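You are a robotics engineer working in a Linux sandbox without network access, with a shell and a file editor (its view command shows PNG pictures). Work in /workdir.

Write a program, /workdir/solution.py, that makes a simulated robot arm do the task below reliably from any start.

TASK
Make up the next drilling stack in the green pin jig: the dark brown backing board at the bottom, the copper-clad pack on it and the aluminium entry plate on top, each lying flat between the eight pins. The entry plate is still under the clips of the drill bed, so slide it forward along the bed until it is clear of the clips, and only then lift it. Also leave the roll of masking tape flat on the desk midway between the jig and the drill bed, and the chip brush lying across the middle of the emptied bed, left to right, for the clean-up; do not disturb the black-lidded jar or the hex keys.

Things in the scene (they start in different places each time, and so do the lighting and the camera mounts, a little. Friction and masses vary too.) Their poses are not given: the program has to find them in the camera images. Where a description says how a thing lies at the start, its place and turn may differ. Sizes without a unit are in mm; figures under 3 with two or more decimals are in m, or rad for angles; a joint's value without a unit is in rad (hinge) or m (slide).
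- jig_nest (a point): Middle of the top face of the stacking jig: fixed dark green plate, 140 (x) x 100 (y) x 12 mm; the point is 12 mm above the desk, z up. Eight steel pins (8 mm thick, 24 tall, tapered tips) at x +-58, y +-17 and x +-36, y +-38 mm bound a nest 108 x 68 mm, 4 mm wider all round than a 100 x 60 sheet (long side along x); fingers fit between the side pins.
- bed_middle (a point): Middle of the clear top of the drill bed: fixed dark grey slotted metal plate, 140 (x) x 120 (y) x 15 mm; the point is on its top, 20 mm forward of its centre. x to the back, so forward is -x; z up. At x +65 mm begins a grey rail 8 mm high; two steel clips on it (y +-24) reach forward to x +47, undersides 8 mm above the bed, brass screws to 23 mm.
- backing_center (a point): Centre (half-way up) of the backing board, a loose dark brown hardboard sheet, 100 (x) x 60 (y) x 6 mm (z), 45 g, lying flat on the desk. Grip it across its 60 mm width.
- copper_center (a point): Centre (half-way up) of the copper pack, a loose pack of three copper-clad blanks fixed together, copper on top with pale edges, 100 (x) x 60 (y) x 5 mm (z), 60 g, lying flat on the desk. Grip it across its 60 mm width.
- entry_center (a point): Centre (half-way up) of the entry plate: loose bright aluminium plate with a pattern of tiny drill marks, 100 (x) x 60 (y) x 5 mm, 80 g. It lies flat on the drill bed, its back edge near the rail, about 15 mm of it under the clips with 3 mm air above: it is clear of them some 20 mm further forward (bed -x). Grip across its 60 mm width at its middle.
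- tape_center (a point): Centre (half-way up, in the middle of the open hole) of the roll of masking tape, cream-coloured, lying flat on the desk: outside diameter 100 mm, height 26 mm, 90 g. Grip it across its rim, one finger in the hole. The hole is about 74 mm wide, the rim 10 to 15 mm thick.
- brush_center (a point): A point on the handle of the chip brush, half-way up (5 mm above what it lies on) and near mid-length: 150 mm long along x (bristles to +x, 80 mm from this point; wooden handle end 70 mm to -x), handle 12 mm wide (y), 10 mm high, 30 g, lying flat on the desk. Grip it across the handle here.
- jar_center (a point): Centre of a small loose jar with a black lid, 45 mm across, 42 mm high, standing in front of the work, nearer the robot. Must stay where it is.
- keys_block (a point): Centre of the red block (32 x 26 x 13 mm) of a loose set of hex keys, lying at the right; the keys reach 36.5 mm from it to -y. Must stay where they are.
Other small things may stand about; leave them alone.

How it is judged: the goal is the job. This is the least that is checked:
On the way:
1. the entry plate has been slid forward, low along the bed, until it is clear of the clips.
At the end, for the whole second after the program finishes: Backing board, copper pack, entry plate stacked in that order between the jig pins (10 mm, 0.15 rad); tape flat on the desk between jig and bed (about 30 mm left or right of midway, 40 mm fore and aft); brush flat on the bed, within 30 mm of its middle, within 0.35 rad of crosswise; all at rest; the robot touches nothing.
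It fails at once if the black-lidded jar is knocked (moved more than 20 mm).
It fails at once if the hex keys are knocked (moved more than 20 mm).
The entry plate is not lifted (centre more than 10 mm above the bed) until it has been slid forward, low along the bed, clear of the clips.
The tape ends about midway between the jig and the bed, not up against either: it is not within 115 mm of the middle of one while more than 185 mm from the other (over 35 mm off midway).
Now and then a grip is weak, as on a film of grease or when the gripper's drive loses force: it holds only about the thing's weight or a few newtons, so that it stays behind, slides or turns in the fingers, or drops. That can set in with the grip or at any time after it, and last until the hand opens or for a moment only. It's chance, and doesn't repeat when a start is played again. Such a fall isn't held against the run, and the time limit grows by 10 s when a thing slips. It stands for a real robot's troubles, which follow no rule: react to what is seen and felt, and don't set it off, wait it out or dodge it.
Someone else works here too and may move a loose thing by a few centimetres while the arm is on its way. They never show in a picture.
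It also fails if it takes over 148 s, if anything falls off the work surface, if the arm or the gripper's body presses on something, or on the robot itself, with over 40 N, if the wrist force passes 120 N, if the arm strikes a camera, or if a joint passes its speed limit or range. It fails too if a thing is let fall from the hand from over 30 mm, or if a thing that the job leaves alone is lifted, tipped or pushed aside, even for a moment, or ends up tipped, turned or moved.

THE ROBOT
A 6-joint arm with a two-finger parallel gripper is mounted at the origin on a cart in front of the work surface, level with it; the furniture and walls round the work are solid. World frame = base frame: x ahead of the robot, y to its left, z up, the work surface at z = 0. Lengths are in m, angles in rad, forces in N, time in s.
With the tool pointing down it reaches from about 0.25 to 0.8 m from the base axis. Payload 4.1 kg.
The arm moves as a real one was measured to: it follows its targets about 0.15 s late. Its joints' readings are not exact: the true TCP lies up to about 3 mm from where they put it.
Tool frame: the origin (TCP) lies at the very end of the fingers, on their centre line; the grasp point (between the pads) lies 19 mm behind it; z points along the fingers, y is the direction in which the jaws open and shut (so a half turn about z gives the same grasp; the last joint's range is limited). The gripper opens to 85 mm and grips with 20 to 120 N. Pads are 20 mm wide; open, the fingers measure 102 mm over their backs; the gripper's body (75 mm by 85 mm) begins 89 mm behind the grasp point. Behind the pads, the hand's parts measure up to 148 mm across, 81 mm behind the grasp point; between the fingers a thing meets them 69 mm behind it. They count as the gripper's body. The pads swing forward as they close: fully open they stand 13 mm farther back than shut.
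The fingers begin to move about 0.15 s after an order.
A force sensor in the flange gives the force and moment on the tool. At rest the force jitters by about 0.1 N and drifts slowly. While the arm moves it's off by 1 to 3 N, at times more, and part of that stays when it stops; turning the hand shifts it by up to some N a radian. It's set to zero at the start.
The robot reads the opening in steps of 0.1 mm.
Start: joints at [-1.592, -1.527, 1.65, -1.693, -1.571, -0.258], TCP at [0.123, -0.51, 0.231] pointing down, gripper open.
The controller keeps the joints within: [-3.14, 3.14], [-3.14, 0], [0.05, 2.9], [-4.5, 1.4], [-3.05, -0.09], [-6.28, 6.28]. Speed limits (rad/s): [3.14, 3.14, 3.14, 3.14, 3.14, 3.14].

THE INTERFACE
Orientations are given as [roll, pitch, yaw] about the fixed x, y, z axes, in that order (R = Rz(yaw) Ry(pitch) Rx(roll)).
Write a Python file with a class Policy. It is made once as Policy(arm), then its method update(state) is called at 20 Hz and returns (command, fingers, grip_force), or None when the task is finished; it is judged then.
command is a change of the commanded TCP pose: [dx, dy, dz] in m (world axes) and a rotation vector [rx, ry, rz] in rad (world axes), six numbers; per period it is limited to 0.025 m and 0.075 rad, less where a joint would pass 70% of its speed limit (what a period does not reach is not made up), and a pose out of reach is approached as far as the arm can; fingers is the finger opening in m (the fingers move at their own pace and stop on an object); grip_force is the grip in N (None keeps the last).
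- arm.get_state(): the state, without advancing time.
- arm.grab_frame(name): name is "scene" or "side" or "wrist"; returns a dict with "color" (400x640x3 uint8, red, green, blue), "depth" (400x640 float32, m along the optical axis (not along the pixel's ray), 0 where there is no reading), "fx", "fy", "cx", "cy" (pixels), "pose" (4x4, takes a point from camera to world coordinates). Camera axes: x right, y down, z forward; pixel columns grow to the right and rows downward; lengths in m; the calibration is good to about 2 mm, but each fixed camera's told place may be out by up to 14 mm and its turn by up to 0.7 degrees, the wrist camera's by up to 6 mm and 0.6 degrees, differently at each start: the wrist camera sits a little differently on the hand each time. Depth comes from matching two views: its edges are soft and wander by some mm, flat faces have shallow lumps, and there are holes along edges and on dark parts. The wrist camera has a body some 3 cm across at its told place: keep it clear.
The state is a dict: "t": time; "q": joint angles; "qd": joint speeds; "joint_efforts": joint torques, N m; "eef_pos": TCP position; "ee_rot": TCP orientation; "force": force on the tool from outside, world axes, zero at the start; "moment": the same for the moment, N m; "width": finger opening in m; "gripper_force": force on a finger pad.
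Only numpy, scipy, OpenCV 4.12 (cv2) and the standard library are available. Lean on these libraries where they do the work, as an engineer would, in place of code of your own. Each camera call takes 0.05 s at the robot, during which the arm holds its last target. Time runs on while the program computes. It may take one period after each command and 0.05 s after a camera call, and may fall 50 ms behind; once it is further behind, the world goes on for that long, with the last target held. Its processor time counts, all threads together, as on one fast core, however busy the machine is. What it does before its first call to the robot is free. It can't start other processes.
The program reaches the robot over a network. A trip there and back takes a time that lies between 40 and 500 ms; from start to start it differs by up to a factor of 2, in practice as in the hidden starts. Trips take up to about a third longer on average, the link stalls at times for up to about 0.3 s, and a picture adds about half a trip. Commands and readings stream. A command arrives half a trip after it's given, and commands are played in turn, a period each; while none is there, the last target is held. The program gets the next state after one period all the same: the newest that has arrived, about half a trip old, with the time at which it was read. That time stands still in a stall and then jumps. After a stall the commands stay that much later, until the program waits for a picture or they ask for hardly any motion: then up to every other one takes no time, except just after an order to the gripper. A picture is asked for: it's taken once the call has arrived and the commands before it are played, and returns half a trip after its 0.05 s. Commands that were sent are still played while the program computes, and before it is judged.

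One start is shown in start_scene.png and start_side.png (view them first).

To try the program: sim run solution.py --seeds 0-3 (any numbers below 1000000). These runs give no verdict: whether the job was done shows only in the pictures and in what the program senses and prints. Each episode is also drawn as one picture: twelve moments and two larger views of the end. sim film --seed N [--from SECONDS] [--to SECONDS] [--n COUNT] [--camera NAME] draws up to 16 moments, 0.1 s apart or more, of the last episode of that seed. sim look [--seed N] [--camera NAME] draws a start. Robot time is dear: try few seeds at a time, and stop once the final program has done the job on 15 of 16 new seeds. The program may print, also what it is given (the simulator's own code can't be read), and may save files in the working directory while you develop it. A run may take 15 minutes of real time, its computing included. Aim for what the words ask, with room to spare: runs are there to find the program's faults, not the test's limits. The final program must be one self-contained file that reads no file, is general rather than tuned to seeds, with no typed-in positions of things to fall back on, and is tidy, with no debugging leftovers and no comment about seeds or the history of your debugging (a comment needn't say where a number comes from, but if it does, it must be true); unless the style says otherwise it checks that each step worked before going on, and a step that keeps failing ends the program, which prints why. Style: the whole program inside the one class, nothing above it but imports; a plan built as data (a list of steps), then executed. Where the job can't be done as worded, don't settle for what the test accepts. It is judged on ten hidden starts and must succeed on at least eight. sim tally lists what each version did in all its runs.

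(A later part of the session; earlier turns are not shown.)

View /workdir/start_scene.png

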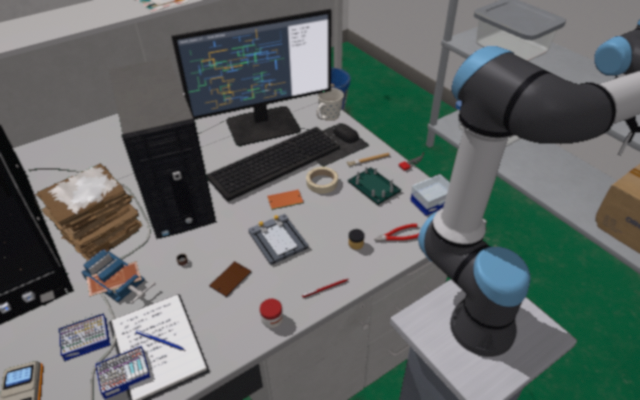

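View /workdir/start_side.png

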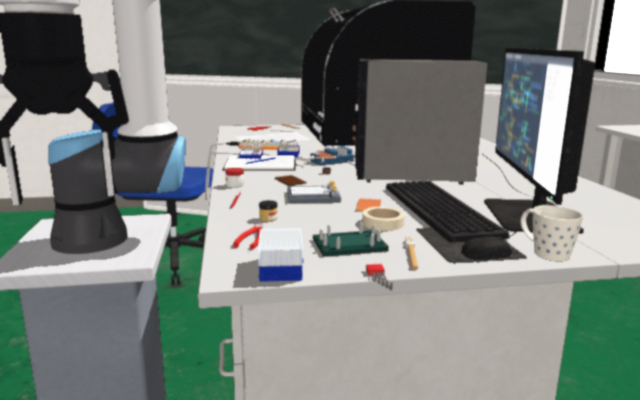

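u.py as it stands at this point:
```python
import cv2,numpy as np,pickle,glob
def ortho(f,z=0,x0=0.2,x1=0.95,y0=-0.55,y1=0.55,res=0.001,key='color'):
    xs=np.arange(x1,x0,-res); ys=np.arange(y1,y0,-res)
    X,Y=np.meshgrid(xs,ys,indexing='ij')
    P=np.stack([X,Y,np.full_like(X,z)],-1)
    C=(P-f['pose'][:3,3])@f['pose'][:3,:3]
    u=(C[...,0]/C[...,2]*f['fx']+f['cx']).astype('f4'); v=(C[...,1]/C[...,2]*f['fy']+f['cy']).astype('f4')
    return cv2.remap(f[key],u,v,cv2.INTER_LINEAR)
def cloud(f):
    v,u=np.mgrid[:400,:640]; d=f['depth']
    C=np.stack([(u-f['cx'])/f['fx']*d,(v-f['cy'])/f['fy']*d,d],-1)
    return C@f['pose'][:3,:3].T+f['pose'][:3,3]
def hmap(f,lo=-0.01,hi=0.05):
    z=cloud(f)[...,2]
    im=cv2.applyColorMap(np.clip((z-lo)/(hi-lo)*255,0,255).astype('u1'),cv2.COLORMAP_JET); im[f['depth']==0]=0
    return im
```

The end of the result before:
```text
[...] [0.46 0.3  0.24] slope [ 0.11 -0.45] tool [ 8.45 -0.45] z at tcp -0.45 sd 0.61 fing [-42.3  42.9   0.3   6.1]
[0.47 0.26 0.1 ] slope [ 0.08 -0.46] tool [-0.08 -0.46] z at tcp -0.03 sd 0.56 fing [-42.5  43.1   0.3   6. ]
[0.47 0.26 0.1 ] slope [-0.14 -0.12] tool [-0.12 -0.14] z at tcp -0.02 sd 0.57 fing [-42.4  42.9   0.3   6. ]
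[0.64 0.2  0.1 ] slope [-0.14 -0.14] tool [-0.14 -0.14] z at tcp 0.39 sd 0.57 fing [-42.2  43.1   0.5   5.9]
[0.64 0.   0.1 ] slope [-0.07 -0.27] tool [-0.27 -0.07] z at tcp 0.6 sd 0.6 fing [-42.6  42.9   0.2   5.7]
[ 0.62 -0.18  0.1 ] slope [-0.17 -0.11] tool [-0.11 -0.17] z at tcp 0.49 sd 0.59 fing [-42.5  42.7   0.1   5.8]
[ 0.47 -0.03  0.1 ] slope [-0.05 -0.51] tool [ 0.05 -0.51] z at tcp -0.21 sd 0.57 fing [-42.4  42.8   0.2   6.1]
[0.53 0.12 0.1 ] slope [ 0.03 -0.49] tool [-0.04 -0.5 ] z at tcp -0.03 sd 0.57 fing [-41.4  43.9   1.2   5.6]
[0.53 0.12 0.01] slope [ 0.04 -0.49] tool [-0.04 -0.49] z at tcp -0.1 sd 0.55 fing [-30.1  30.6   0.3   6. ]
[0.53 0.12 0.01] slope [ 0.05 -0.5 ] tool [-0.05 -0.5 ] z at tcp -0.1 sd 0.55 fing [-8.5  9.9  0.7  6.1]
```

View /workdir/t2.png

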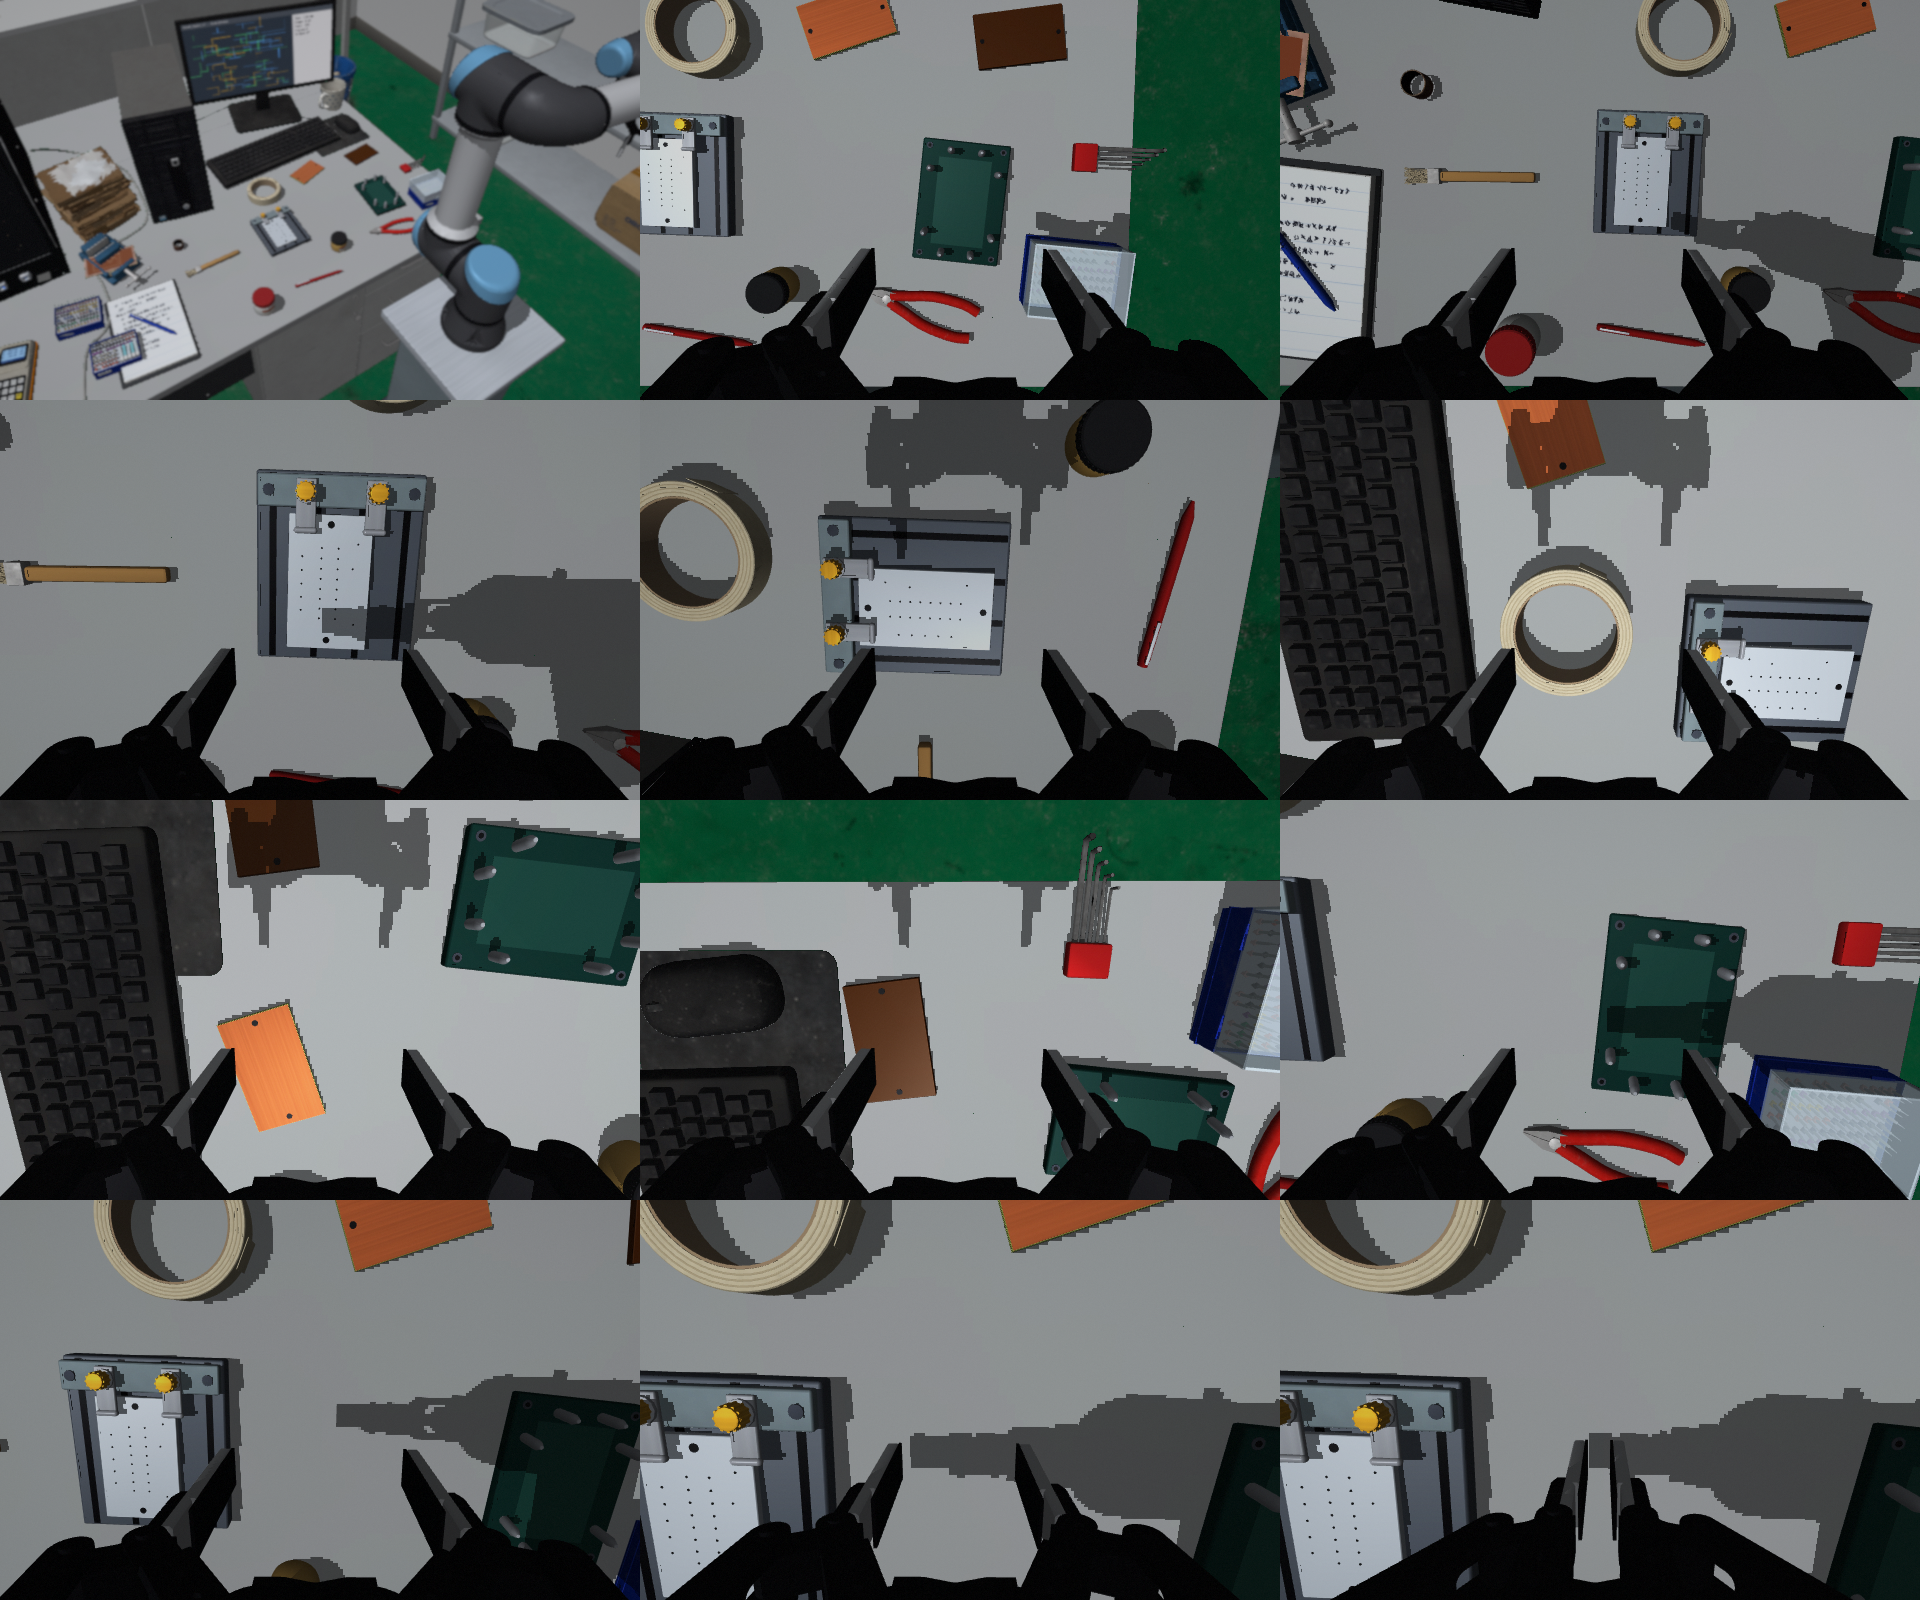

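```bash
cd /workdir; cat > solution.py <<'E'
from types import SimpleNamespace

import cv2
import numpy as np
from scipy import ndimage, optimize
from scipy.spatial.transform import Rotation


class Policy:
    """Makes up the drilling stack, then lays out the tape and the brush.

    Everything is found with the wrist camera, as a flat top face of known outline.
    Motions are generators that yield one command per period; PLAN lists the steps.
    A thing's `pos` is on its top face, with z measured up from the desk.
    """

    PLAN = [
        ("survey",),
        ("gauge_jig",),
        ("put", "backing"),
        ("put", "copper"),
        ("put", "entry"),
        ("put", "tape"),
        ("put", "brush"),
        ("inspect", "entry", "tape", "brush"),
    ]
    TRIES = 5

    # face: size of the top face (the brush's handle; the tape's outer diameter).
    # hue (degrees), sat: colour range. shine: brightness against the desk's.
    # span: width between the pads. bite: depth of the fingertips below the top face.
    SHEET = dict(face=(0.100, 0.060), radius=0.058, span=0.060, opening=0.073)
    KINDS = {
        "jig": dict(face=(0.140, 0.100), height=0.012, hue=(125, 195), sat=(0.25, 1.0)),
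        "bed": dict(face=(0.140, 0.120), height=0.015, hue=(0, 360), sat=(0.0, 1.0)),
        "backing": dict(SHEET, height=0.006, bite=0.0052, hue=(5, 36), sat=(0.3, 1.0), shine=0.55),
        "copper": dict(SHEET, height=0.005, bite=0.0042, hue=(5, 36), sat=(0.3, 1.0), shine=1.45),
        "entry": dict(SHEET, height=0.005, bite=0.0042, hue=(0, 360), sat=(0.0, 0.25), shine=1.1),
        "tape": dict(face=(0.100, 0.100), radius=0.050, span=0.013, opening=0.036,
                     height=0.026, bite=0.018, hue=(25, 70), sat=(0.08, 0.5)),
        "brush": dict(face=(0.106, 0.012), radius=0.080, span=0.012, opening=0.036,
                      height=0.010, bite=0.0085, hue=(24, 48), sat=(0.36, 1.0)),
    }
    STACK = ("backing", "copper", "entry")
    TAPE_RIM_RADIUS = 0.0435
    BRUSH_HANDLE_END = 0.070       # behind the brush's grip point
    BRUSH_LENGTH = 0.150
    BED_MIDDLE = -0.020            # along the bed, from its centre
    CLIP_TIPS = BED_MIDDLE + 0.047

    PERIOD = 0.05
    OPEN = 0.085
    GRIP = 45.0
    PAD_HALF_WIDTH = 0.011
    FINGER_THICKNESS = 0.0085
    HOVER = 0.065                  # TCP height for close looks and for carrying
    CONTACT = 8.0                  # N
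    SURVEY_X, SURVEY_YS, SURVEY_Z, SURVEY_PITCH = 0.49, (-0.08, 0.32), 0.27, -0.16
    MAP_CORNER, MAP_SHAPE, MAP_CELL = (0.24, -0.36), (280, 510), 0.002

    class Fault(Exception):
        """A step did not work out; it may be tried again."""

    def __init__(self, arm):
        self.arm = arm
        self.state = None
        self.pos = self.rot = None             # commanded TCP pose
        self.fingers = self.OPEN
        self.held = None
        self.known = {}
        self.tape_goal = None
        self.camera_shift = None               # true less told camera place, tool axes
        self.height_bias = 0.0                 # felt less seen height
        self.rest_force = np.zeros(3)
        self.random = np.random.default_rng(0)
        cells = np.moveaxis(np.indices(self.MAP_SHAPE), 0, -1)
        self.map_xy = cells * self.MAP_CELL + self.MAP_CORNER
        self.bare = np.zeros(self.MAP_SHAPE, bool)     # where the desk was last seen bare
        self.routine = self.execute()

    def update(self, state):
        self.state = state
        if self.pos is None:
            self.pos = np.array(state["eef_pos"], float)
            self.rot = Rotation.from_euler("xyz", state["ee_rot"])
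        command = next(self.routine, None)
        return None if command is None else (command, self.fingers, self.GRIP)

    def say(self, text):
        print(f"[{self.state['t']:5.1f} s] {text}")

    def execute(self):
        for step in self.PLAN:
            action, *names = step
            for _ in range(self.TRIES):
                try:
                    yield from getattr(self, action)(*names)
                    self.say(f"{' '.join(step)}: done")
                    break
                except self.Fault as fault:
                    self.say(f"{' '.join(step)}: {fault}")
                    yield from self.withdraw()
            else:
                self.say(f"giving up: '{' '.join(step)}' failed {self.TRIES} times")
                return

    # ------------------------------------------------------------------ steps

    def survey(self):
        """Find everything from high above the work."""
        yield from self.scan(list(self.KINDS))

    def gauge_jig(self):
        """Measure the jig closely, and touch its floor to tie seen heights to the arm's."""
        self.fingers = self.OPEN
        jig = self.known["jig"]
        yield from self.move([*jig.pos[:2], self.HOVER + 0.015], jig.yaw)
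        view = yield from self.look()
        jig = self.find(view, "jig", jig.pos)
        if jig is None:
            raise self.Fault("the jig is not to be seen")
        self.known["jig"] = jig
        self.fingers = 0.060
        self.height_bias = 0.0
        seen = self.tcp_height(view, jig.pos[2], self.fingers)
        yield from self.move([*jig.pos[:2], seen + 0.008], jig.yaw)
        if not (yield from self.press(seen - 0.008, lead=0.0022)):
            raise self.Fault("the jig's floor was not felt")
        self.height_bias = self.state["eef_pos"][2] - seen
        yield from self.withdraw()

    def put(self, name):
        """Bring one thing to its goal, from wherever and however it lies."""
        thing, view = yield from self.approach(name)
        if self.in_place(thing):
            return
        yield from self.grasp(thing, view)
        if name == "entry" and self.under_clips(thing):
            yield from self.slide_clear(thing)
        yield from self.move([*self.pos[:2], self.HOVER], speed=0.2)
        yield from self.deliver(thing)
        view = yield from self.look()
        placed = self.find(view, name, self.known[name].pos)
        if placed is not None:
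            self.known[name] = placed
        if placed is None or not self.in_place(placed):
            raise self.Fault("it does not lie where it should yet")

    def inspect(self, *names):
        """Look over the finished work and put right what has been moved since."""
        self.fingers = self.OPEN
        yield from self.move([*self.midway(), 0.18], 0.0)
        view = yield from self.look()
        for name in names:
            thing = self.find(view, name, self.known[name].pos)
            if thing is None or not self.in_place(thing):
                self.known[name] = thing or self.known[name]
                yield from self.put(name)

    # --------------------------------------------------------------- handling

    def scan(self, names):
        """Locate the named things from the survey poses, keeping the best sighting of each."""
        self.fingers = self.OPEN
        best = {}
        for y in sorted(self.SURVEY_YS, key=lambda y: abs(y - self.pos[1])):
            yield from self.move([self.SURVEY_X, y, self.SURVEY_Z], 0.0, self.SURVEY_PITCH, speed=0.5)
            view = yield from self.look()
            for name in names:
                thing = self.find(view, name)
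                if thing and (name not in best or thing.score > best[name].score):
                    best[name] = thing
        self.known.update(best)
        missing = [name for name in names if name not in best]
        if missing:
            raise self.Fault(f"not found: {', '.join(missing)}")

    def approach(self, name):
        """Hover over the thing until a fresh look agrees with where it was thought to be."""
        for _ in range(4):
            thing = self.known[name]
            grip = self.choose_grip(thing)
            self.fingers = max(grip.opening, 0.060)
            yield from self.move([*grip.xy, max(self.HOVER, thing.pos[2] + 0.035)], grip.yaw)
            view = yield from self.look()
            seen = self.find(view, name, thing.pos)
            if seen is None:
                yield from self.search(name)
                continue
            self.known[name] = seen
            if name == "entry":
                self.known["bed"] = self.find(view, "bed", self.known["bed"].pos) or self.known["bed"]
            turned = name != "tape" and abs(self.half_turn(seen.yaw - thing.yaw)) > 0.2
            if np.linalg.norm((seen.pos - thing.pos)[:2]) < 0.014 and not turned:
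                return seen, view
        raise self.Fault("it is never where it was last seen")

    def search(self, name):
        """Look for a missing thing from higher up, then over the whole desk."""
        self.fingers = self.OPEN
        yield from self.move([*self.pos[:2], 0.17])
        view = yield from self.look()
        thing = self.find(view, name, self.known[name].pos)
        if thing is None:
            yield from self.scan([name])
        else:
            self.known[name] = thing

    def grasp(self, thing, view):
        grip = self.choose_grip(thing)
        if grip.bite < 0.0015:
            raise self.Fault("there is no room for the fingers")
        self.fingers = grip.opening
        z = self.tcp_height(view, grip.tips, grip.span)
        above = max(self.tcp_height(view, grip.top + 0.002, grip.opening), z + 0.002)
        yield from self.move([*grip.xy, (self.pos[2] + above) / 2], grip.yaw)
        yield from self.move([*grip.xy, above], speed=0.2)
        yield from self.wait_for(lambda: abs(self.state["width"] - grip.opening) < 0.002)
        if (yield from self.press(z)):
            raise self.Fault("a finger came down on something")
        self.fingers = max(grip.span - 0.009, 0.0)
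        yield from self.wait_for(lambda: self.state["gripper_force"] > 0.6 * self.GRIP or self.shut())
        yield from self.wait(2)
        if self.shut() or self.state["width"] > grip.span + 0.007:
            raise self.Fault(f"the grip missed (opening {self.state['width'] * 1000:.0f} mm)")
        self.held = SimpleNamespace(name=thing.name, pose=self.in_hand(thing))
        if abs(thing.pos[2] - self.KINDS[thing.name]["height"]) < 0.002:
            self.bare |= self.outside(thing, self.map_xy, whole=True) < 0.005

    def slide_clear(self, plate):
        """Draw the gripped entry plate forward along the bed, and see that it came along."""
        bed = self.known["bed"]
        forward = -self.heading(bed.yaw)
        travel = self.clip_overlap(plate) + 0.013
        yield from self.move(self.pos + [*(travel * forward), 0.0004], speed=0.05, guard=25.0)
        view = yield from self.look()
        plate = self.find(view, "entry", self.pos)
        if plate is None or self.under_clips(plate):
            raise self.Fault("the plate did not slide clear of the clips")
        self.known["entry"] = plate
        self.held.pose = self.in_hand(plate)

    def deliver(self, thing):
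        """Carry the held thing to its goal; a sheet held askew is laid on the desk instead."""
        name = thing.name
        if name not in self.STACK or thing.tilt < 0.15:
            goal, yaw = self.goal(name)
            thing, view = yield from self.carry(goal, yaw)
            if name not in self.STACK or (thing and thing.tilt < 0.15):
                yield from self.set_down(thing, view, goal, yaw)
                return
        self.say(f"{name} is askew in the hand: laying it down for a new grip")
        spot = np.array([*self.free_spot(self.KINDS[name]["radius"]), self.KINDS[name]["height"]])
        yaw = self.yaw() + self.held.pose[2]
        thing, view = yield from self.carry(spot, yaw)
        yield from self.set_down(thing, view, spot, yaw)

    def carry(self, goal, yaw):
        """Hold the thing over the goal and see how it sits in the hand."""
        name = self.held.name
        xy, hand_yaw = self.hand_pose(goal, yaw)
        bend = self.route(xy, self.KINDS[name]["radius"])
        yield from self.move([*xy, self.HOVER], hand_yaw, speed=0.3, bend=bend)
        view = yield from self.look()
        thing = self.find(view, name, [*goal[:2], self.HOVER], held=True)
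        if thing is not None:
            self.held.pose = self.in_hand(thing)
        return thing, view

    def set_down(self, thing, view, goal, yaw):
        """Lower the held thing until its top face is at the goal or it touches; let go."""
        name = self.held.name
        kind = self.KINDS[name]
        xy, hand_yaw = self.hand_pose(goal, yaw)
        z = self.tcp_height(view, goal[2] - kind["height"] + 0.0004, self.state["width"])
        overhang = 0.035
        if thing is not None:
            z = max(z, self.pos[2] - (thing.pos[2] - goal[2]))
            overhang = kind["radius"] * np.sin(thing.tilt) + 0.6 * kind["bite"] + 0.001
        yield from self.move([*xy, self.pos[2] - 0.008], hand_yaw)
        yield from self.move([*xy, min(z + overhang, self.pos[2])], speed=0.12, guard=20.0)
        yield from self.press(z)
        self.known[name].pos, self.known[name].yaw = np.array(goal), yaw
        self.known[name].around = np.zeros((0, 3))
        yield from self.let_go()
        yield from self.withdraw()

    def let_go(self):
        self.held = None
        self.fingers = min(self.state["width"] + 0.014, self.OPEN)
        yield from self.wait_for(lambda: self.state["width"] > self.fingers - 0.004)

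    def withdraw(self):
        """Get back to hover height with an empty hand, first lowering anything still held."""
        if self.held is not None:
            self.held = None
            yield from self.press(-self.swing(self.state["width"]) + 0.001)
            yield from self.let_go()
        elif self.state["gripper_force"] > self.CONTACT and self.fingers < self.state["width"] - 0.002:
            yield from self.let_go()
        if self.pos[2] < self.HOVER:
            yield from self.move([*self.pos[:2], self.HOVER], speed=0.25)

    # ------------------------------------------------------- goals and grips

    def bed_middle(self):
        bed = self.known["bed"]
        return bed.pos[:2] + self.BED_MIDDLE * self.heading(bed.yaw)

    def midway(self):
        return (self.known["jig"].pos[:2] + self.bed_middle()) / 2

    def goal(self, name):
        """Where the thing's top face belongs, and its yaw (None: any)."""
        jig, bed = self.known["jig"], self.known["bed"]
        if name in self.STACK:
            layers = ("jig",) + self.STACK[:self.STACK.index(name) + 1]
            return np.array([*jig.pos[:2], sum(self.KINDS[n]["height"] for n in layers)]), jig.yaw
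        if name == "brush":
            top = self.KINDS["bed"]["height"] + self.KINDS["brush"]["height"]
            return np.array([*self.bed_middle(), top]), bed.yaw + np.pi / 2
        off = self.map_xy - self.midway()
        crowding = np.maximum(self.KINDS["tape"]["radius"] + 0.012 - self.room(["tape"]), 0)
        cost = np.hypot(off[..., 0], 1.5 * off[..., 1]) + 8 * crowding
        cost[(np.abs(off) > (0.032, 0.022)).any(-1)] = np.inf
        return np.array([*self.map_xy.reshape(-1, 2)[cost.argmin()], self.KINDS["tape"]["height"]]), None

    def in_place(self, thing):
        goal, yaw = self.goal(thing.name)
        if abs(thing.pos[2] - goal[2]) > 0.0025 or thing.tilt > 0.045:
            return False
        if thing.name == "tape":
            return bool((np.abs(thing.pos[:2] - self.midway()) < (0.036, 0.025)).all())
        reach, turn = (0.007, 0.12) if thing.name in self.STACK else (0.015, 0.18)
        return np.linalg.norm((thing.pos - goal)[:2]) < reach and abs(self.half_turn(thing.yaw - yaw)) < turn

    def clip_overlap(self, plate):
        """How far the plate's rearmost corner lies behind the tips of the clips."""
        bed = self.known["bed"]
        turn = plate.yaw - bed.yaw
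        extent = np.abs(self.heading(turn)) @ self.KINDS["entry"]["face"] / 2
        return self.local(bed, plate.pos[:2])[0] + extent - self.CLIP_TIPS

    def under_clips(self, plate):
        bed = self.known["bed"]
        on_bed = self.outside(bed, plate.pos[:2]) < 0 and plate.pos[2] < bed.pos[2] + 0.009
        return on_bed and self.clip_overlap(plate) > -0.006

    def grip_options(self, thing):
        """Possible grips as (point, hand yaw, penalty)."""
        inward = np.sign(self.midway()[1] - thing.pos[1])
        if thing.name == "tape":
            for yaw in np.linspace(-1.5, 1.5, 13):
                for side in (-1, 1):
                    xy = thing.pos[:2] + side * self.TAPE_RIM_RADIUS * self.heading(yaw + np.pi / 2)
                    yield xy, yaw, 0.001 * abs(yaw) + 0.0005 * abs(yaw - self.yaw()) - 0.0005 * inward * yaw
            return
        # Of the two like grips, take the one with the camera outward or over the work.
        yaws = self.half_turn(thing.yaw) + np.array([-np.pi, 0, np.pi])
        yaw = max(yaws[np.abs(yaws) <= np.pi], key=lambda a: np.cos(a) + inward * np.sin(a))
        for along in (0, -0.008, 0.008, -0.016, 0.016):
            for across in (0, -0.002, 0.002, -0.004, 0.004):
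                xy = thing.pos[:2] + along * self.heading(yaw) + across * self.heading(yaw + np.pi / 2)
                yield xy, yaw, 0.06 * abs(along) + 0.15 * abs(across)

    def choose_grip(self, thing):
        """The grip that lets the fingertips lowest beside the thing, clear of what is around."""
        kind = self.KINDS[thing.name]
        slope = -thing.normal[:2] / thing.normal[2]
        best = None
        for xy, yaw, penalty in self.grip_options(thing):
            jaw = self.heading(yaw + np.pi / 2)
            roll = np.arctan(abs(slope @ jaw)) if thing.name in self.STACK else 0.0
            span = kind["span"] * np.cos(roll) + kind["height"] * np.sin(roll)
            opening = span + kind["opening"] - kind["span"]
            top = thing.pos[2] + slope @ (xy - thing.pos[:2])
            rise = np.sin(roll) * kind["span"] / 2
            wanted = top - rise - kind["bite"] - (0.004 if thing.tilt > 0.1 else 0.0)
            offset = thing.around[:, :2] - xy
            beside = np.abs(offset @ self.heading(yaw)) < self.PAD_HALF_WIDTH + 0.003
            out, heights = np.abs(offset[beside] @ jaw), thing.around[beside, 2]
            tips = max(wanted, 0.0008)
            for width in (span, (span + opening) / 2, opening):
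                under = heights[np.abs(out - (width + self.FINGER_THICKNESS) / 2) < self.FINGER_THICKNESS / 2 + 0.002]
                if len(under) > 4:
                    tips = max(tips, np.sort(under)[-4] + 0.0002 - self.swing(width) + self.swing(span))
            crowded = np.any((out < opening / 2 + 0.022) & (heights > tips + 0.004))
            cost = tips - wanted + penalty + 0.002 * crowded
            if best is None or cost < best.cost:
                best = SimpleNamespace(xy=xy, yaw=yaw, span=span, opening=opening, tips=tips,
                                       top=top + rise, bite=top - rise - tips, cost=cost)
        return best

    def in_hand(self, thing):
        """The thing's x, y and yaw in the level frame of the hand."""
        hand = SimpleNamespace(pos=self.pos, yaw=self.yaw())
        return np.array([*self.local(hand, thing.pos[:2]), self.half_turn(thing.yaw - hand.yaw)])

    def hand_pose(self, goal, yaw):
        """Hand xy and yaw that bring the held thing over the goal."""
        x, y, turn = self.held.pose

        def xy(hand_yaw):
            return goal[:2] - x * self.heading(hand_yaw) - y * self.heading(hand_yaw + np.pi / 2)

        if yaw is None:
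            # The tape may face any way: turn the outer finger to where there is room.
            room = self.room(["tape"])

            def cost(hand_yaw):
                finger = goal[:2] + 1.5 * (xy(hand_yaw) - goal[:2])
                return max(0.030 - self.at(room, finger), 0) + 0.004 * abs(hand_yaw - self.yaw())

            best = min([self.yaw(), *np.linspace(-1.6, 1.6, 17)], key=cost)
        else:
            yaws = self.half_turn(yaw - turn) + np.array([-np.pi, 0, np.pi])
            best = min(yaws[np.abs(yaws) < 2.1], key=lambda a: abs(a - self.yaw()))
        return xy(best), best

    # ---------------------------------------------------------------- the map

    def room(self, ignore=()):
        """Distance from each map cell to the nearest thing on the desk, bar the ignored."""
        bare = self.bare.copy()
        for name in ignore:
            bare |= self.outside(self.known[name], self.map_xy, whole=True) < 0.008
        return cv2.distanceTransform(bare.astype(np.uint8), cv2.DIST_L2, 5) * self.MAP_CELL

    def at(self, grid, xy):
        cell = np.rint((xy - np.array(self.MAP_CORNER)) / self.MAP_CELL).astype(int)
        cell = np.clip(cell, 0, np.array(self.MAP_SHAPE) - 1)
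        return grid[cell[..., 0], cell[..., 1]]

    def free_spot(self, radius):
        crowding = np.maximum(radius + 0.015 - self.room(), 0)
        cost = np.linalg.norm(self.map_xy - self.pos[:2], axis=-1) + 30 * crowding
        reach = np.linalg.norm(self.map_xy, axis=-1)
        cost[(reach < 0.38) | (reach > 0.70)] = np.inf
        return self.map_xy.reshape(-1, 2)[cost.argmin()]

    def route(self, xy, radius):
        """Sideways bend of a carry that keeps the load from passing over things not ours."""
        room = self.room(list(self.known))
        line = xy - self.pos[:2]
        side = np.array([-line[1], line[0]])
        s = np.linspace(0, 1, 21)[:, None]

        def cost(bend):
            path = self.pos[:2] + s * line + 4 * s * (1 - s) * bend
            crowding = np.maximum(radius + 0.03 - self.at(room, path), 0)
            return np.linalg.norm(np.diff(path, axis=0), axis=1).sum() + 10 * crowding.mean()

        return min((k * side for k in np.linspace(-0.3, 0.3, 13)), key=cost)

    # ----------------------------------------------------------------- motion

    def yaw(self):
        x_axis = self.rot.as_matrix()[:, 0]
        return np.arctan2(x_axis[1], x_axis[0])

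    def shut(self):
        """The fingers got as far as they were sent, so nothing is between them."""
        return self.state["width"] < self.fingers + 0.0015

    def push(self):
        return self.state["force"] - self.rest_force

    def tcp_height(self, view, tips, width):
        """TCP height that puts the fingertips `tips` above the desk at this opening."""
        return view.desk + self.height_bias + tips - self.swing(width)

    def command(self, shift=(0.0, 0.0, 0.0), turn=(0.0, 0.0, 0.0)):
        """One period's motion. Every period, a held thing is checked to be still there."""
        if self.held is not None and self.shut():
            thing, self.held = self.known[self.held.name], None
            thing.pos = np.array([*self.state["eef_pos"][:2], thing.pos[2]])
            thing.around = np.zeros((0, 3))
            raise self.Fault("it slipped from the fingers")
        self.pos = self.pos + shift
        self.rot = Rotation.from_rotvec(turn) * self.rot
        yield np.concatenate([shift, turn])

    def wait(self, periods):
        for _ in range(periods):
            yield from self.command()

    def wait_for(self, condition, periods=40):
        for _ in range(periods):
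            if condition():
                return
            yield from self.command()

    def move(self, target, yaw=None, pitch=0.0, speed=0.4, bend=(0.0, 0.0), guard=None):
        """Eased move, bowed sideways by `bend`; with `guard`, that much force is a fault."""
        start, line = self.pos, np.asarray(target) - self.pos
        turn = np.zeros(3)
        if yaw is not None:
            turn = (Rotation.from_euler("xyz", [np.pi, pitch, yaw]) * self.rot.inv()).as_rotvec()
            if abs(yaw - self.yaw()) > np.pi:
                turn *= 1 - 2 * np.pi / np.linalg.norm(turn)
        length = np.linalg.norm(line) + np.linalg.norm(bend)
        duration = max(np.pi / 2 * length / speed, np.pi / 2 * np.linalg.norm(turn) / 1.35,
                       np.pi * np.sqrt(length / 3.0), 2 * self.PERIOD)
        progress = (1 - np.cos(np.linspace(0, np.pi, int(np.ceil(duration / self.PERIOD)) + 1))) / 2
        for s, step in zip(progress[1:], np.diff(progress)):
            if guard is not None and np.linalg.norm(self.push()) > guard:
                yield from self.command(np.clip(self.state["eef_pos"] - self.pos, -0.02, 0.02))
                raise self.Fault("the hand met something on its way")
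            point = start + s * line + 4 * s * (1 - s) * np.array([*bend, 0.0])
            yield from self.command(point - self.pos, step * turn)

    def press(self, z, lead=0.003):
        """Feel down to height z; True if something was met first.

        The command never runs more than `lead` ahead of the reading, which bounds
        the force however late the readings come.
        """
        for _ in range(240):
            reading = self.state["eef_pos"][2]
            if self.push()[2] > self.CONTACT and reading - self.pos[2] < 2 * lead:
                yield from self.command((0.0, 0.0, reading - self.pos[2]))
                self.touch_height = reading
                return True
            if reading < z + 0.0003:
                return False
            step = np.clip(min(self.pos[2] - z, lead - (reading - self.pos[2])), 0, 0.001)
            yield from self.command((0.0, 0.0, -step))
        return True

    # ----------------------------------------------------------------- vision

    def look(self):
        """Let the arm settle and take a wrist picture."""
        for _ in range(4):
            yield from self.wait(5)
            frame = self.arm.grab_frame("wrist")
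            self.state = self.arm.get_state()
            if np.linalg.norm(self.state["eef_pos"] - self.pos) < 0.001:
                break
        self.rest_force = np.array(self.state["force"])
        return self.interpret(frame)

    def interpret(self, frame):
        """Turn a picture into points levelled on the desk, and colours relative to the desk's."""
        nearest = ndimage.distance_transform_edt(frame["depth"] <= 0, return_distances=False, return_indices=True)
        depth = cv2.medianBlur(frame["depth"][tuple(nearest)], 5)
        rows, cols = np.indices(depth.shape, dtype=np.float32)
        rays = np.dstack([(cols - frame["cx"]) / frame["fx"], (rows - frame["cy"]) / frame["fy"], np.ones_like(rows)])
        seen = (rays * depth[..., None]).astype(np.float32)
        turn, eye = frame["pose"][:3, :3], frame["pose"][:3, 3]

        sample = seen[::2, ::2].reshape(-1, 3) @ turn.T + eye
        if self.camera_shift is None:
            self.camera_shift = self.locate_camera(self.rot.inv().apply(sample - self.pos))
        shift = self.rot.apply(self.camera_shift)
        centre, normal, _ = self.fit_plane(sample[np.abs(sample[:, 2]) < 0.012][::8] + shift)
        level = Rotation.align_vectors([[0, 0, 1]], [normal])[0].as_matrix()
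        desk = self.pos[2] - (self.pos - centre) @ normal
        turn, eye = level @ turn, level @ (eye + shift - self.pos) + self.pos - (0, 0, desk)
        points = cv2.transform(seen, np.column_stack([turn, eye]))

        height = cv2.blur(points[..., 2], (3, 3))
        slope = np.hypot(*np.gradient(height)) * frame["fx"] / depth
        on_desk = np.abs(height) < 0.0016
        white = np.percentile(frame["color"][::4, ::4][on_desk[::4, ::4]], 70, axis=0)
        hsv = cv2.cvtColor((frame["color"] / white).astype(np.float32), cv2.COLOR_RGB2HSV)
        lens = np.array([[frame["fx"], 0, frame["cx"]], [0, frame["fy"], frame["cy"]], [0, 0, 1]])
        view = SimpleNamespace(points=points, hsv=hsv, desk=desk, eye=eye, project=lens @ turn.T,
                               tops=(slope < 0.8) & (height > 0.003), tips=self.pos[2] - desk)

        pixels = self.pixels(view, np.dstack([self.map_xy, np.zeros(self.MAP_SHAPE)]))
        self.bare |= cv2.remap(on_desk.astype(np.uint8), pixels, None, cv2.INTER_NEAREST) > 0
        cells = np.rint((points[view.tops & (height < 0.052)][:, :2] - self.MAP_CORNER) / self.MAP_CELL).astype(int)
        cells = cells[((cells >= 0) & (cells < self.MAP_SHAPE)).all(1)]
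        self.bare[cells[:, 0], cells[:, 1]] = False
        return view

    def locate_camera(self, points):
        """The camera's mounting error, from where the open pads appear in the tool frame."""
        x, y, z = points.T
        pads = (np.abs(z + 0.030) < 0.008) & (np.abs(x) < 0.022) & (np.abs(y) < 0.060)
        middle = (np.median(y[pads & (y < 0)]) + np.median(y[pads & (y > 0)])) / 2
        fronts = pads & (np.abs(np.abs(y - middle) - self.OPEN / 2 - self.FINGER_THICKNESS / 2) < 0.002)
        return np.array([self.PAD_HALF_WIDTH - np.median(x[fronts]), -middle, 0.0])

    def fit_plane(self, points):
        """Centre, upward normal and members of the plane that holds most of the points."""
        a, b, c = points[self.random.integers(len(points), size=(3, 60))]
        normals = np.cross(b - a, c - a)
        sizes = np.linalg.norm(normals, axis=1)
        normals /= sizes[:, None] + 1e-12
        near = np.abs(points @ normals.T - (a * normals).sum(1)) < 0.0008
        members = near[:, (near.sum(0) * (sizes > 1e-8)).argmax()]
        for _ in range(2):
            centre = points[members].mean(0)
            normal = np.linalg.eigh(np.cov(points[members].T))[1][:, 0]
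            members = np.abs((points - centre) @ normal) < 0.0012
        return centre, normal * np.sign(normal[2]), members

    def find(self, view, name, near=None, held=False):
        """The best sighting of the named thing, preferring those close to `near`; or None."""
        kind = self.KINDS[name]
        hue, sat, value = cv2.split(view.hsv)
        tint = ((hue >= kind["hue"][0]) & (hue <= kind["hue"][1]) & (sat >= kind["sat"][0])
                & (sat <= kind["sat"][1]) & (value > 0.15 * kind.get("shine", 0)))
        height = view.points[..., 2]
        if held:
            band = np.abs(height - view.tips - 0.012) < 0.035
        elif "bite" in kind:
            band = height < 0.055
        else:
            band = np.abs(height - kind["height"]) < 0.002
        count, labels, stats, _ = cv2.connectedComponentsWithStats((view.tops & tint & band).astype(np.uint8), connectivity=4)
        sightings = []
        for label in range(1, count):
            if stats[label, cv2.CC_STAT_AREA] < 100:
                continue
            points = view.points[labels == label].astype(float)
            pixel_area = ((view.eye[2] - points[0, 2]) / np.linalg.norm(view.project[:2], axis=1).min() * 1.15) ** 2
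            if near is not None and np.linalg.norm(points[:, :2].mean(0) - near[:2]) > 0.22:
                continue
            for _ in range(2):
                if len(points) < 60 or len(points) * pixel_area < 0.08 * np.prod(kind["face"]):
                    break
                centre, normal, _ = self.fit_plane(points[::max(len(points) // 800, 1)])
                if normal[2] > 0.7:
                    sightings.append(self.fit_outline(view, name, tint, centre, normal))
                points = points[np.abs((points - centre) @ normal) > 0.002]
        sightings = [thing for thing in sightings if thing and not self.is_other(thing)]
        if not sightings:
            return None
        best = max(sightings, key=lambda t: t.score - (0 if near is None else 3 * np.linalg.norm(t.pos[:2] - near[:2])))
        points = view.points[::2, ::2].reshape(-1, 3)
        points = points[(np.abs(points[:, :2] - best.pos[:2]) < 0.095).all(1) & (points[:, 2] < view.tips - 0.005)]
        best.around = points[self.outside(best, points[:, :2]) > 0.003]
        return best

    def is_other(self, thing):
        """Whether a sheet sighted is really another sheet, known to lie just there."""
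        return thing.name in self.STACK and any(
            np.linalg.norm((other.pos - thing.pos)[:2]) < 0.008 and abs(other.pos[2] - thing.pos[2]) < 0.002
            for other in self.known.values() if other.name in self.STACK and other.name != thing.name)

    def fit_outline(self, view, name, tint, centre, normal):
        """Fit the thing's outline in a plane; None if the picture does not bear it out.

        Each mm of the plane counts +1 where the face is seen, -1 where the camera
        sees through to something lower, and 0 where it is hidden.
        """
        kind, half = self.KINDS[name], 130
        axes = Rotation.align_vectors([normal], [[0, 0, 1]])[0].as_matrix()[:, :2]
        grid = np.moveaxis(np.mgrid[-half:half + 1, -half:half + 1], 0, -1) * 0.001
        pixels = self.pixels(view, centre + grid @ axes.T)
        layers = np.dstack([cv2.transform(view.points, np.append(normal, -centre @ normal)[None]), tint, view.hsv[..., 2]])
        above, tinted, value = cv2.split(cv2.remap(layers, pixels, None, cv2.INTER_NEAREST, borderValue=(1, 0, 0)))
        face, gap = (np.abs(above) < 0.0022) & (tinted > 0), above <= -0.0022
        evidence = cv2.GaussianBlur(face.astype(np.float32) - gap, (0, 0), 1.5)

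        def placed(pose):
            return SimpleNamespace(name=name, pos=pose[:2], yaw=pose[2])

        def sample(image, pose, spots):
            c, s = self.heading(pose[2])
            index = (spots @ [[c, s], [-s, c]] + pose[:2]) * 1000 + half
            return ndimage.map_coordinates(image, index.T, order=1, output=float)

        coarse, start, peak = np.ascontiguousarray(evidence[::3, ::3]), None, -np.inf
        stencil = np.moveaxis(np.mgrid[-30:31, -30:31], 0, -1) * 0.003
        for yaw in [0.0] if name == "tape" else np.arange(0, np.pi, np.pi / 36):
            shape = self.outside(placed([0, 0, yaw]), stencil) < 0
            match = cv2.matchTemplate(coarse, shape.astype(np.float32), cv2.TM_CCORR) / shape.sum()
            _, top, _, (col, row) = cv2.minMaxLoc(match)
            if top > peak:
                peak, start = top, np.array([(3 * row + 90 - half) * 0.001, (3 * col + 90 - half) * 0.001, yaw])
        if peak < 0.25:
            return None
        spots = grid[1::2, 1::2].reshape(-1, 2)
        distance = self.outside(placed([0, 0, 0]), spots)
        inside = spots[distance < 0]
        simplex = start + np.vstack([np.zeros(3), np.diag([0.002, 0.002, 0.04])])
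        pose = optimize.minimize(lambda p: -sample(evidence, p, inside).mean(), start, method="Nelder-Mead",
                                 options=dict(initial_simplex=simplex, xatol=3e-4, fatol=1e-5, maxfev=120)).x

        support = sample(face, pose, inside) > 0.5
        holes = sample(gap, pose, spots[distance < -0.003]).mean()
        spill = sample(face, pose, spots[(distance > 0.004) & (distance < 0.010)]).mean()
        if support.mean() < (0.5 if name in self.STACK else 0.33) or holes > 0.07 or spill > 0.12:
            return None
        score = support.mean() - spill - holes
        if "shine" in kind:
            mismatch = abs(np.log(np.percentile(sample(value, pose, inside[support]), 90) / kind["shine"]))
            if mismatch > 0.9:
                return None
            score -= mismatch

        pos, x_axis = centre + axes @ pose[:2], axes @ self.heading(pose[2])
        tilt = np.arccos(min(normal[2], 1.0))
        if name == "brush":
            # The head carries on from one end of the handle; the grip point is toward it.
            beyond = np.column_stack([kind["face"][0] / 2 + np.arange(0.005, 0.030, 0.001), np.zeros(25)])
            solid = (np.abs(above) < 0.005).astype(float) - (above <= -0.005)
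            if sample(solid, pose, beyond).sum() < sample(solid, pose, -beyond).sum():
                x_axis = -x_axis
            pos = pos + (self.BRUSH_HANDLE_END - kind["face"][0] / 2) * x_axis
            tilt = abs(np.arcsin(x_axis[2]))
        yaw = np.arctan2(x_axis[1], x_axis[0])
        return SimpleNamespace(name=name, pos=pos, yaw=yaw if name == "brush" else self.half_turn(yaw),
                               normal=normal, tilt=tilt, score=score, grip_point=True)

    # --------------------------------------------------------------- geometry

    def outside(self, thing, xy, whole=False):
        """Distance of points outside a thing's top face (negative: inside); `whole` adds the brush's head."""
        local = self.local(thing, xy)
        x, y = local[..., 0], local[..., 1]
        length, width = self.KINDS[thing.name]["face"]
        if thing.name == "tape":
            radius = np.hypot(x, y)
            if whole:
                return radius - length / 2
            return np.abs(radius - self.TAPE_RIM_RADIUS) - (length / 2 - self.TAPE_RIM_RADIUS)
        if thing.name == "brush" and hasattr(thing, "grip_point"):
            if whole:
                length, width = self.BRUSH_LENGTH, 2 * width
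            x = x + self.BRUSH_HANDLE_END - length / 2
        return np.maximum(np.abs(x) - length / 2, np.abs(y) - width / 2)

    @staticmethod
    def local(frame, xy):
        c, s = np.cos(frame.yaw), np.sin(frame.yaw)
        return (xy - np.asarray(frame.pos[:2])) @ np.array([[c, -s], [s, c]])

    @staticmethod
    def pixels(view, points):
        image = (points - view.eye) @ view.project.T
        return (image[..., :2] / image[..., 2:]).astype(np.float32)

    @staticmethod
    def heading(yaw):
        return np.array([np.cos(yaw), np.sin(yaw)])

    @staticmethod
    def half_turn(angle):
        """The angle, taken to within a quarter turn of zero by half turns."""
        return (angle + np.pi / 2) % np.pi - np.pi / 2

    @staticmethod
    def swing(width):
        """How far behind the TCP the fingertips stand at this opening: they move on an arc."""
        link, offset = 0.0575, 0.0055
        return np.sqrt(link ** 2 - offset ** 2) - np.sqrt(link ** 2 - (width / 2 - offset) ** 2)
E
cat > off.py <<'E'
from u import *
import time,sys
from scipy.spatial.transform import Rotation as R
from solution import Policy
np.set_printoptions(precision=1,suppress=True)
for k,fn in enumerate(sorted(glob.glob('d/q*'))):
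    fr,log=pickle.load(open(fn,'rb'))
    p=Policy(None); print('=====',k)
    for i,f in enumerate(fr[1:10]):
        p.pos=f['st']['eef_pos'];p.rot=R.from_euler('xyz',f['st']['ee_rot'])
        t=time.process_time(); v=p.interpret(f); t1=time.process_time()
        out=[p.find(v,n) for n in p.KINDS]; t2=time.process_time()
        if i==0: print(p.camera_shift*1e3)
        print(i,'t %.2f %.2f'%(t1-t,t2-t1),' | '.join('%s %s %.1f t%.1f s%.2f'%(o.name,o.pos*1e3,np.degrees(o.yaw),np.degrees(o.tilt),o.score) for o in out if o))
    cv2.imwrite(f'b{k}.png',p.bare[::-1,::-1].astype('u1')*255)
E
OMP_NUM_THREADS=1 OPENBLAS_NUM_THREADS=1 python3 off.py
```

```text
===== 0
[ 4.1 -1.1  0. ]
0 t 0.05 0.41 jig [474.8 -23.2  12.4] 3.8 t0.0 s0.88 | backing [662.5 214.7   6.1] -70.0 t0.2 s0.65 | entry [473.9 265.7  20.3] -5.3 t0.2 s0.50 | tape [637.1  27.4  26.2] 0.0 t0.1 s0.78 | brush [ 627.1 -174.2   10. ] 103.5 t0.1 s0.86
1 t 0.04 0.51 jig [478.9 -22.   12.4] 3.9 t0.1 s0.82 | bed [485.7 261.5  15.4] -5.9 t0.1 s0.41 | backing [666.6 215.6   6.2] -70.2 t0.1 s0.70 | copper [505.1 473.9   5.2] 76.2 t0.1 s0.98 | entry [478.4 267.1  20.2] -5.0 t0.0 s0.66 | tape [641.2  29.6  26.2] 1.1 t0.0 s0.83
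2 t 0.03 0.29 bed [486.  261.7  15.4] -6.4 t0.0 s0.42 | backing [505.6 473.9   5.3] 76.0 t0.1 s-0.01 | copper [505.6 473.9   5.3] 76.0 t0.1 s0.60 | entry [478.6 267.1  20.3] -5.1 t0.0 s0.68
3 t 0.02 0.29 bed [485.  259.6  15.4] -6.0 t0.0 s0.42 | backing [665.7 213.4   6.2] -70.2 t0.0 s0.63 | entry [477.6 265.5  20.3] -4.9 t0.0 s0.68
4 t 0.03 0.31 backing [665.7 212.1   6.1] -70.1 t0.0 s0.99 | entry [477.6 264.   20.3] -5.5 t0.1 s0.73
5 t 0.03 0.17 jig [476.7 -26.5  12.4] 3.8 t0.1 s0.88 | tape [638.1  24.7  26.2] -0.0 t0.1 s0.81
6 t 0.02 0.17 brush [ 626.8 -178.5   10.1] 103.5 t0.0 s0.90
7 t 0.03 0.13 jig [476.4 -23.3  12.4] 3.9 t0.0 s0.89
8 t 0.03 0.30 jig [477.8 -22.7  12.4] 3.9 t0.1 s0.65 | backing [665.6 214.2   6.2] -70.5 t0.0 s0.74 | entry [478.6 265.8  20.3] -4.3 t0.1 s0.64 | tape [640.7  28.2  26.2] -1.1 t0.1 s0.68
===== 1
[3.3 4.6 0. ]
0 t 0.03 0.40 jig [491.9 259.   12.4] -3.9 t0.2 s0.63 | bed [525.  -58.5  15.4] -3.8 t0.0 s0.41 | backing [675.2  41.5   6.1] -85.9 t0.1 s0.68 | copper [ 664.5 -194.6    5.2] -75.2 t0.1 s0.76 | entry [514.8 -61.6  20.2] -4.8 t0.0 s0.70 | brush [658.3 221.1   9.9] 81.5 t0.1 s0.83
1 t 0.03 0.49 jig [495.8 260.9  12.4] -4.2 t0.1 s0.87 | backing [679.1  42.6   6.2] -85.5 t0.0 s0.57 | tape [433.3 430.4  26.2] 0.0 t0.1 s0.64 | brush [661.8 221.    9.9] 81.6 t0.1 s0.79
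2 t 0.02 0.11 jig [496.3 260.5  12.4] -3.6 t0.0 s0.88 | tape [434.4 430.3  26.2] 0.0 t0.1 s0.85
3 t 0.03 0.12 jig [494.6 258.9  12.4] -3.5 t0.0 s0.86 | brush [660.2 219.2   9.9] 81.8 t0.1 s0.96
4 t 0.03 0.27 jig [495.8 257.8  12.4] -4.0 t0.1 s0.60 | brush [661.3 217.   10. ] 81.6 t0.0 s0.93
5 t 0.03 0.31 bed [526.3 -61.6  15.3] -3.8 t0.0 s0.41 | backing [676.2  38.4   6.2] -85.4 t0.0 s0.79 | entry [515.2 -64.5  20.2] -5.2 t0.0 s0.84
6 t 0.03 0.15 backing [ 663.6 -197.8    5.2] -75.5 t0.1 s0.26 | copper [ 663.5 -197.8    5.2] -75.4 t0.1 s0.75
7 t 0.03 0.18 bed [526.  -58.5  15.3] -4.2 t0.0 s0.42 | entry [515.4 -61.5  20.2] -5.2 t0.0 s0.73
8 t 0.03 0.32 jig [494.6 258.6  12.4] -3.6 t0.1 s0.74 | bed [527.9 -57.8  15.3] -4.1 t0.1 s0.42 | backing [678.1  41.8   6.2] -85.6 t0.0 s0.49 | entry [517.2 -61.3  20.2] -5.2 t0.1 s0.80 | brush [661.  219.4  10. ] 81.4 t0.1 s0.94
===== 2
[ 5.2 -0.3  0. ]
0 t 0.03 0.38 jig [473.3 -79.3  12.4] -6.4 t0.0 s0.89 | backing [ 659.3 -145.7    6.2] -82.6 t0.1 s0.71 | copper [679.6  49.3   5.2] -72.6 t0.1 s0.62 | entry [496.1 253.   20.2] -2.4 t0.1 s0.62 | tape [664.6 210.1  26.1] -12.9 t0.1 s0.60
1 t 0.03 0.52 bed [505.7 247.7  15.3] -2.2 t0.1 s0.42 | backing [680.1  50.1   5.3] -72.3 t0.3 s0.14 | copper [680.1  50.1   5.3] -72.3 t0.3 s0.47 | entry [496.8 254.3  20.2] -2.6 t0.1 s0.67 | tape [664.9 211.9  26.1] 0.0 t0.1 s0.52 | brush [502.6 449.   10. ] 88.7 t0.1 s0.80
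2 t 0.03 0.31 bed [505.9 247.2  15.3] -1.9 t0.0 s0.41 | entry [496.8 254.   20.3] -2.5 t0.1 s0.69 | brush [502.4 449.4  10. ] 90.0 t0.1 s0.93
3 t 0.03 0.24 bed [504.4 246.   15.3] -1.4 t0.0 s0.40 | entry [495.2 252.6  20.3] -2.1 t0.1 s0.60 | tape [663.5 210.6  26.2] 1.6 t0.1 s0.64
4 t 0.03 0.32 bed [505.4 245.5  15.3] -2.0 t0.1 s0.34 | backing [679.1  48.7   5.2] -72.6 t0.0 s-0.15 | copper [679.   48.7   5.2] -72.7 t0.0 s0.21 | entry [495.7 252.3  20.2] -2.6 t0.1 s0.69 | tape [664.1 209.6  26.1] -0.0 t0.1 s0.78
5 t 0.03 0.23 jig [473.1 -80.7  12.4] -6.0 t0.1 s0.84 | copper [678.8  48.3   5.1] -72.3 t0.1 s0.93
6 t 0.03 0.18 jig [472.4 -81.4  12.6] -6.0 t0.5 s0.38 | backing [ 675.3 -156.3    6.1] -83.5 t0.0 s0.70 | copper [ 675.4 -156.2    6.1] -83.5 t0.0 s0.10
7 t 0.02 0.10 jig [473.5 -79.   12.4] -6.2 t0.1 s0.82
8 t 0.03 0.30 jig [473.7 -77.9  12.4] -6.5 t0.1 s0.77 | backing [680.3  49.8   5.2] -72.5 t0.1 s-0.18 | copper [680.3  49.8   5.2] -72.5 t0.1 s0.32 | entry [496.5 253.1  20.3] -2.5 t0.2 s0.58 | tape [665.8 210.7  26.2] 0.2 t0.1 s0.47
```

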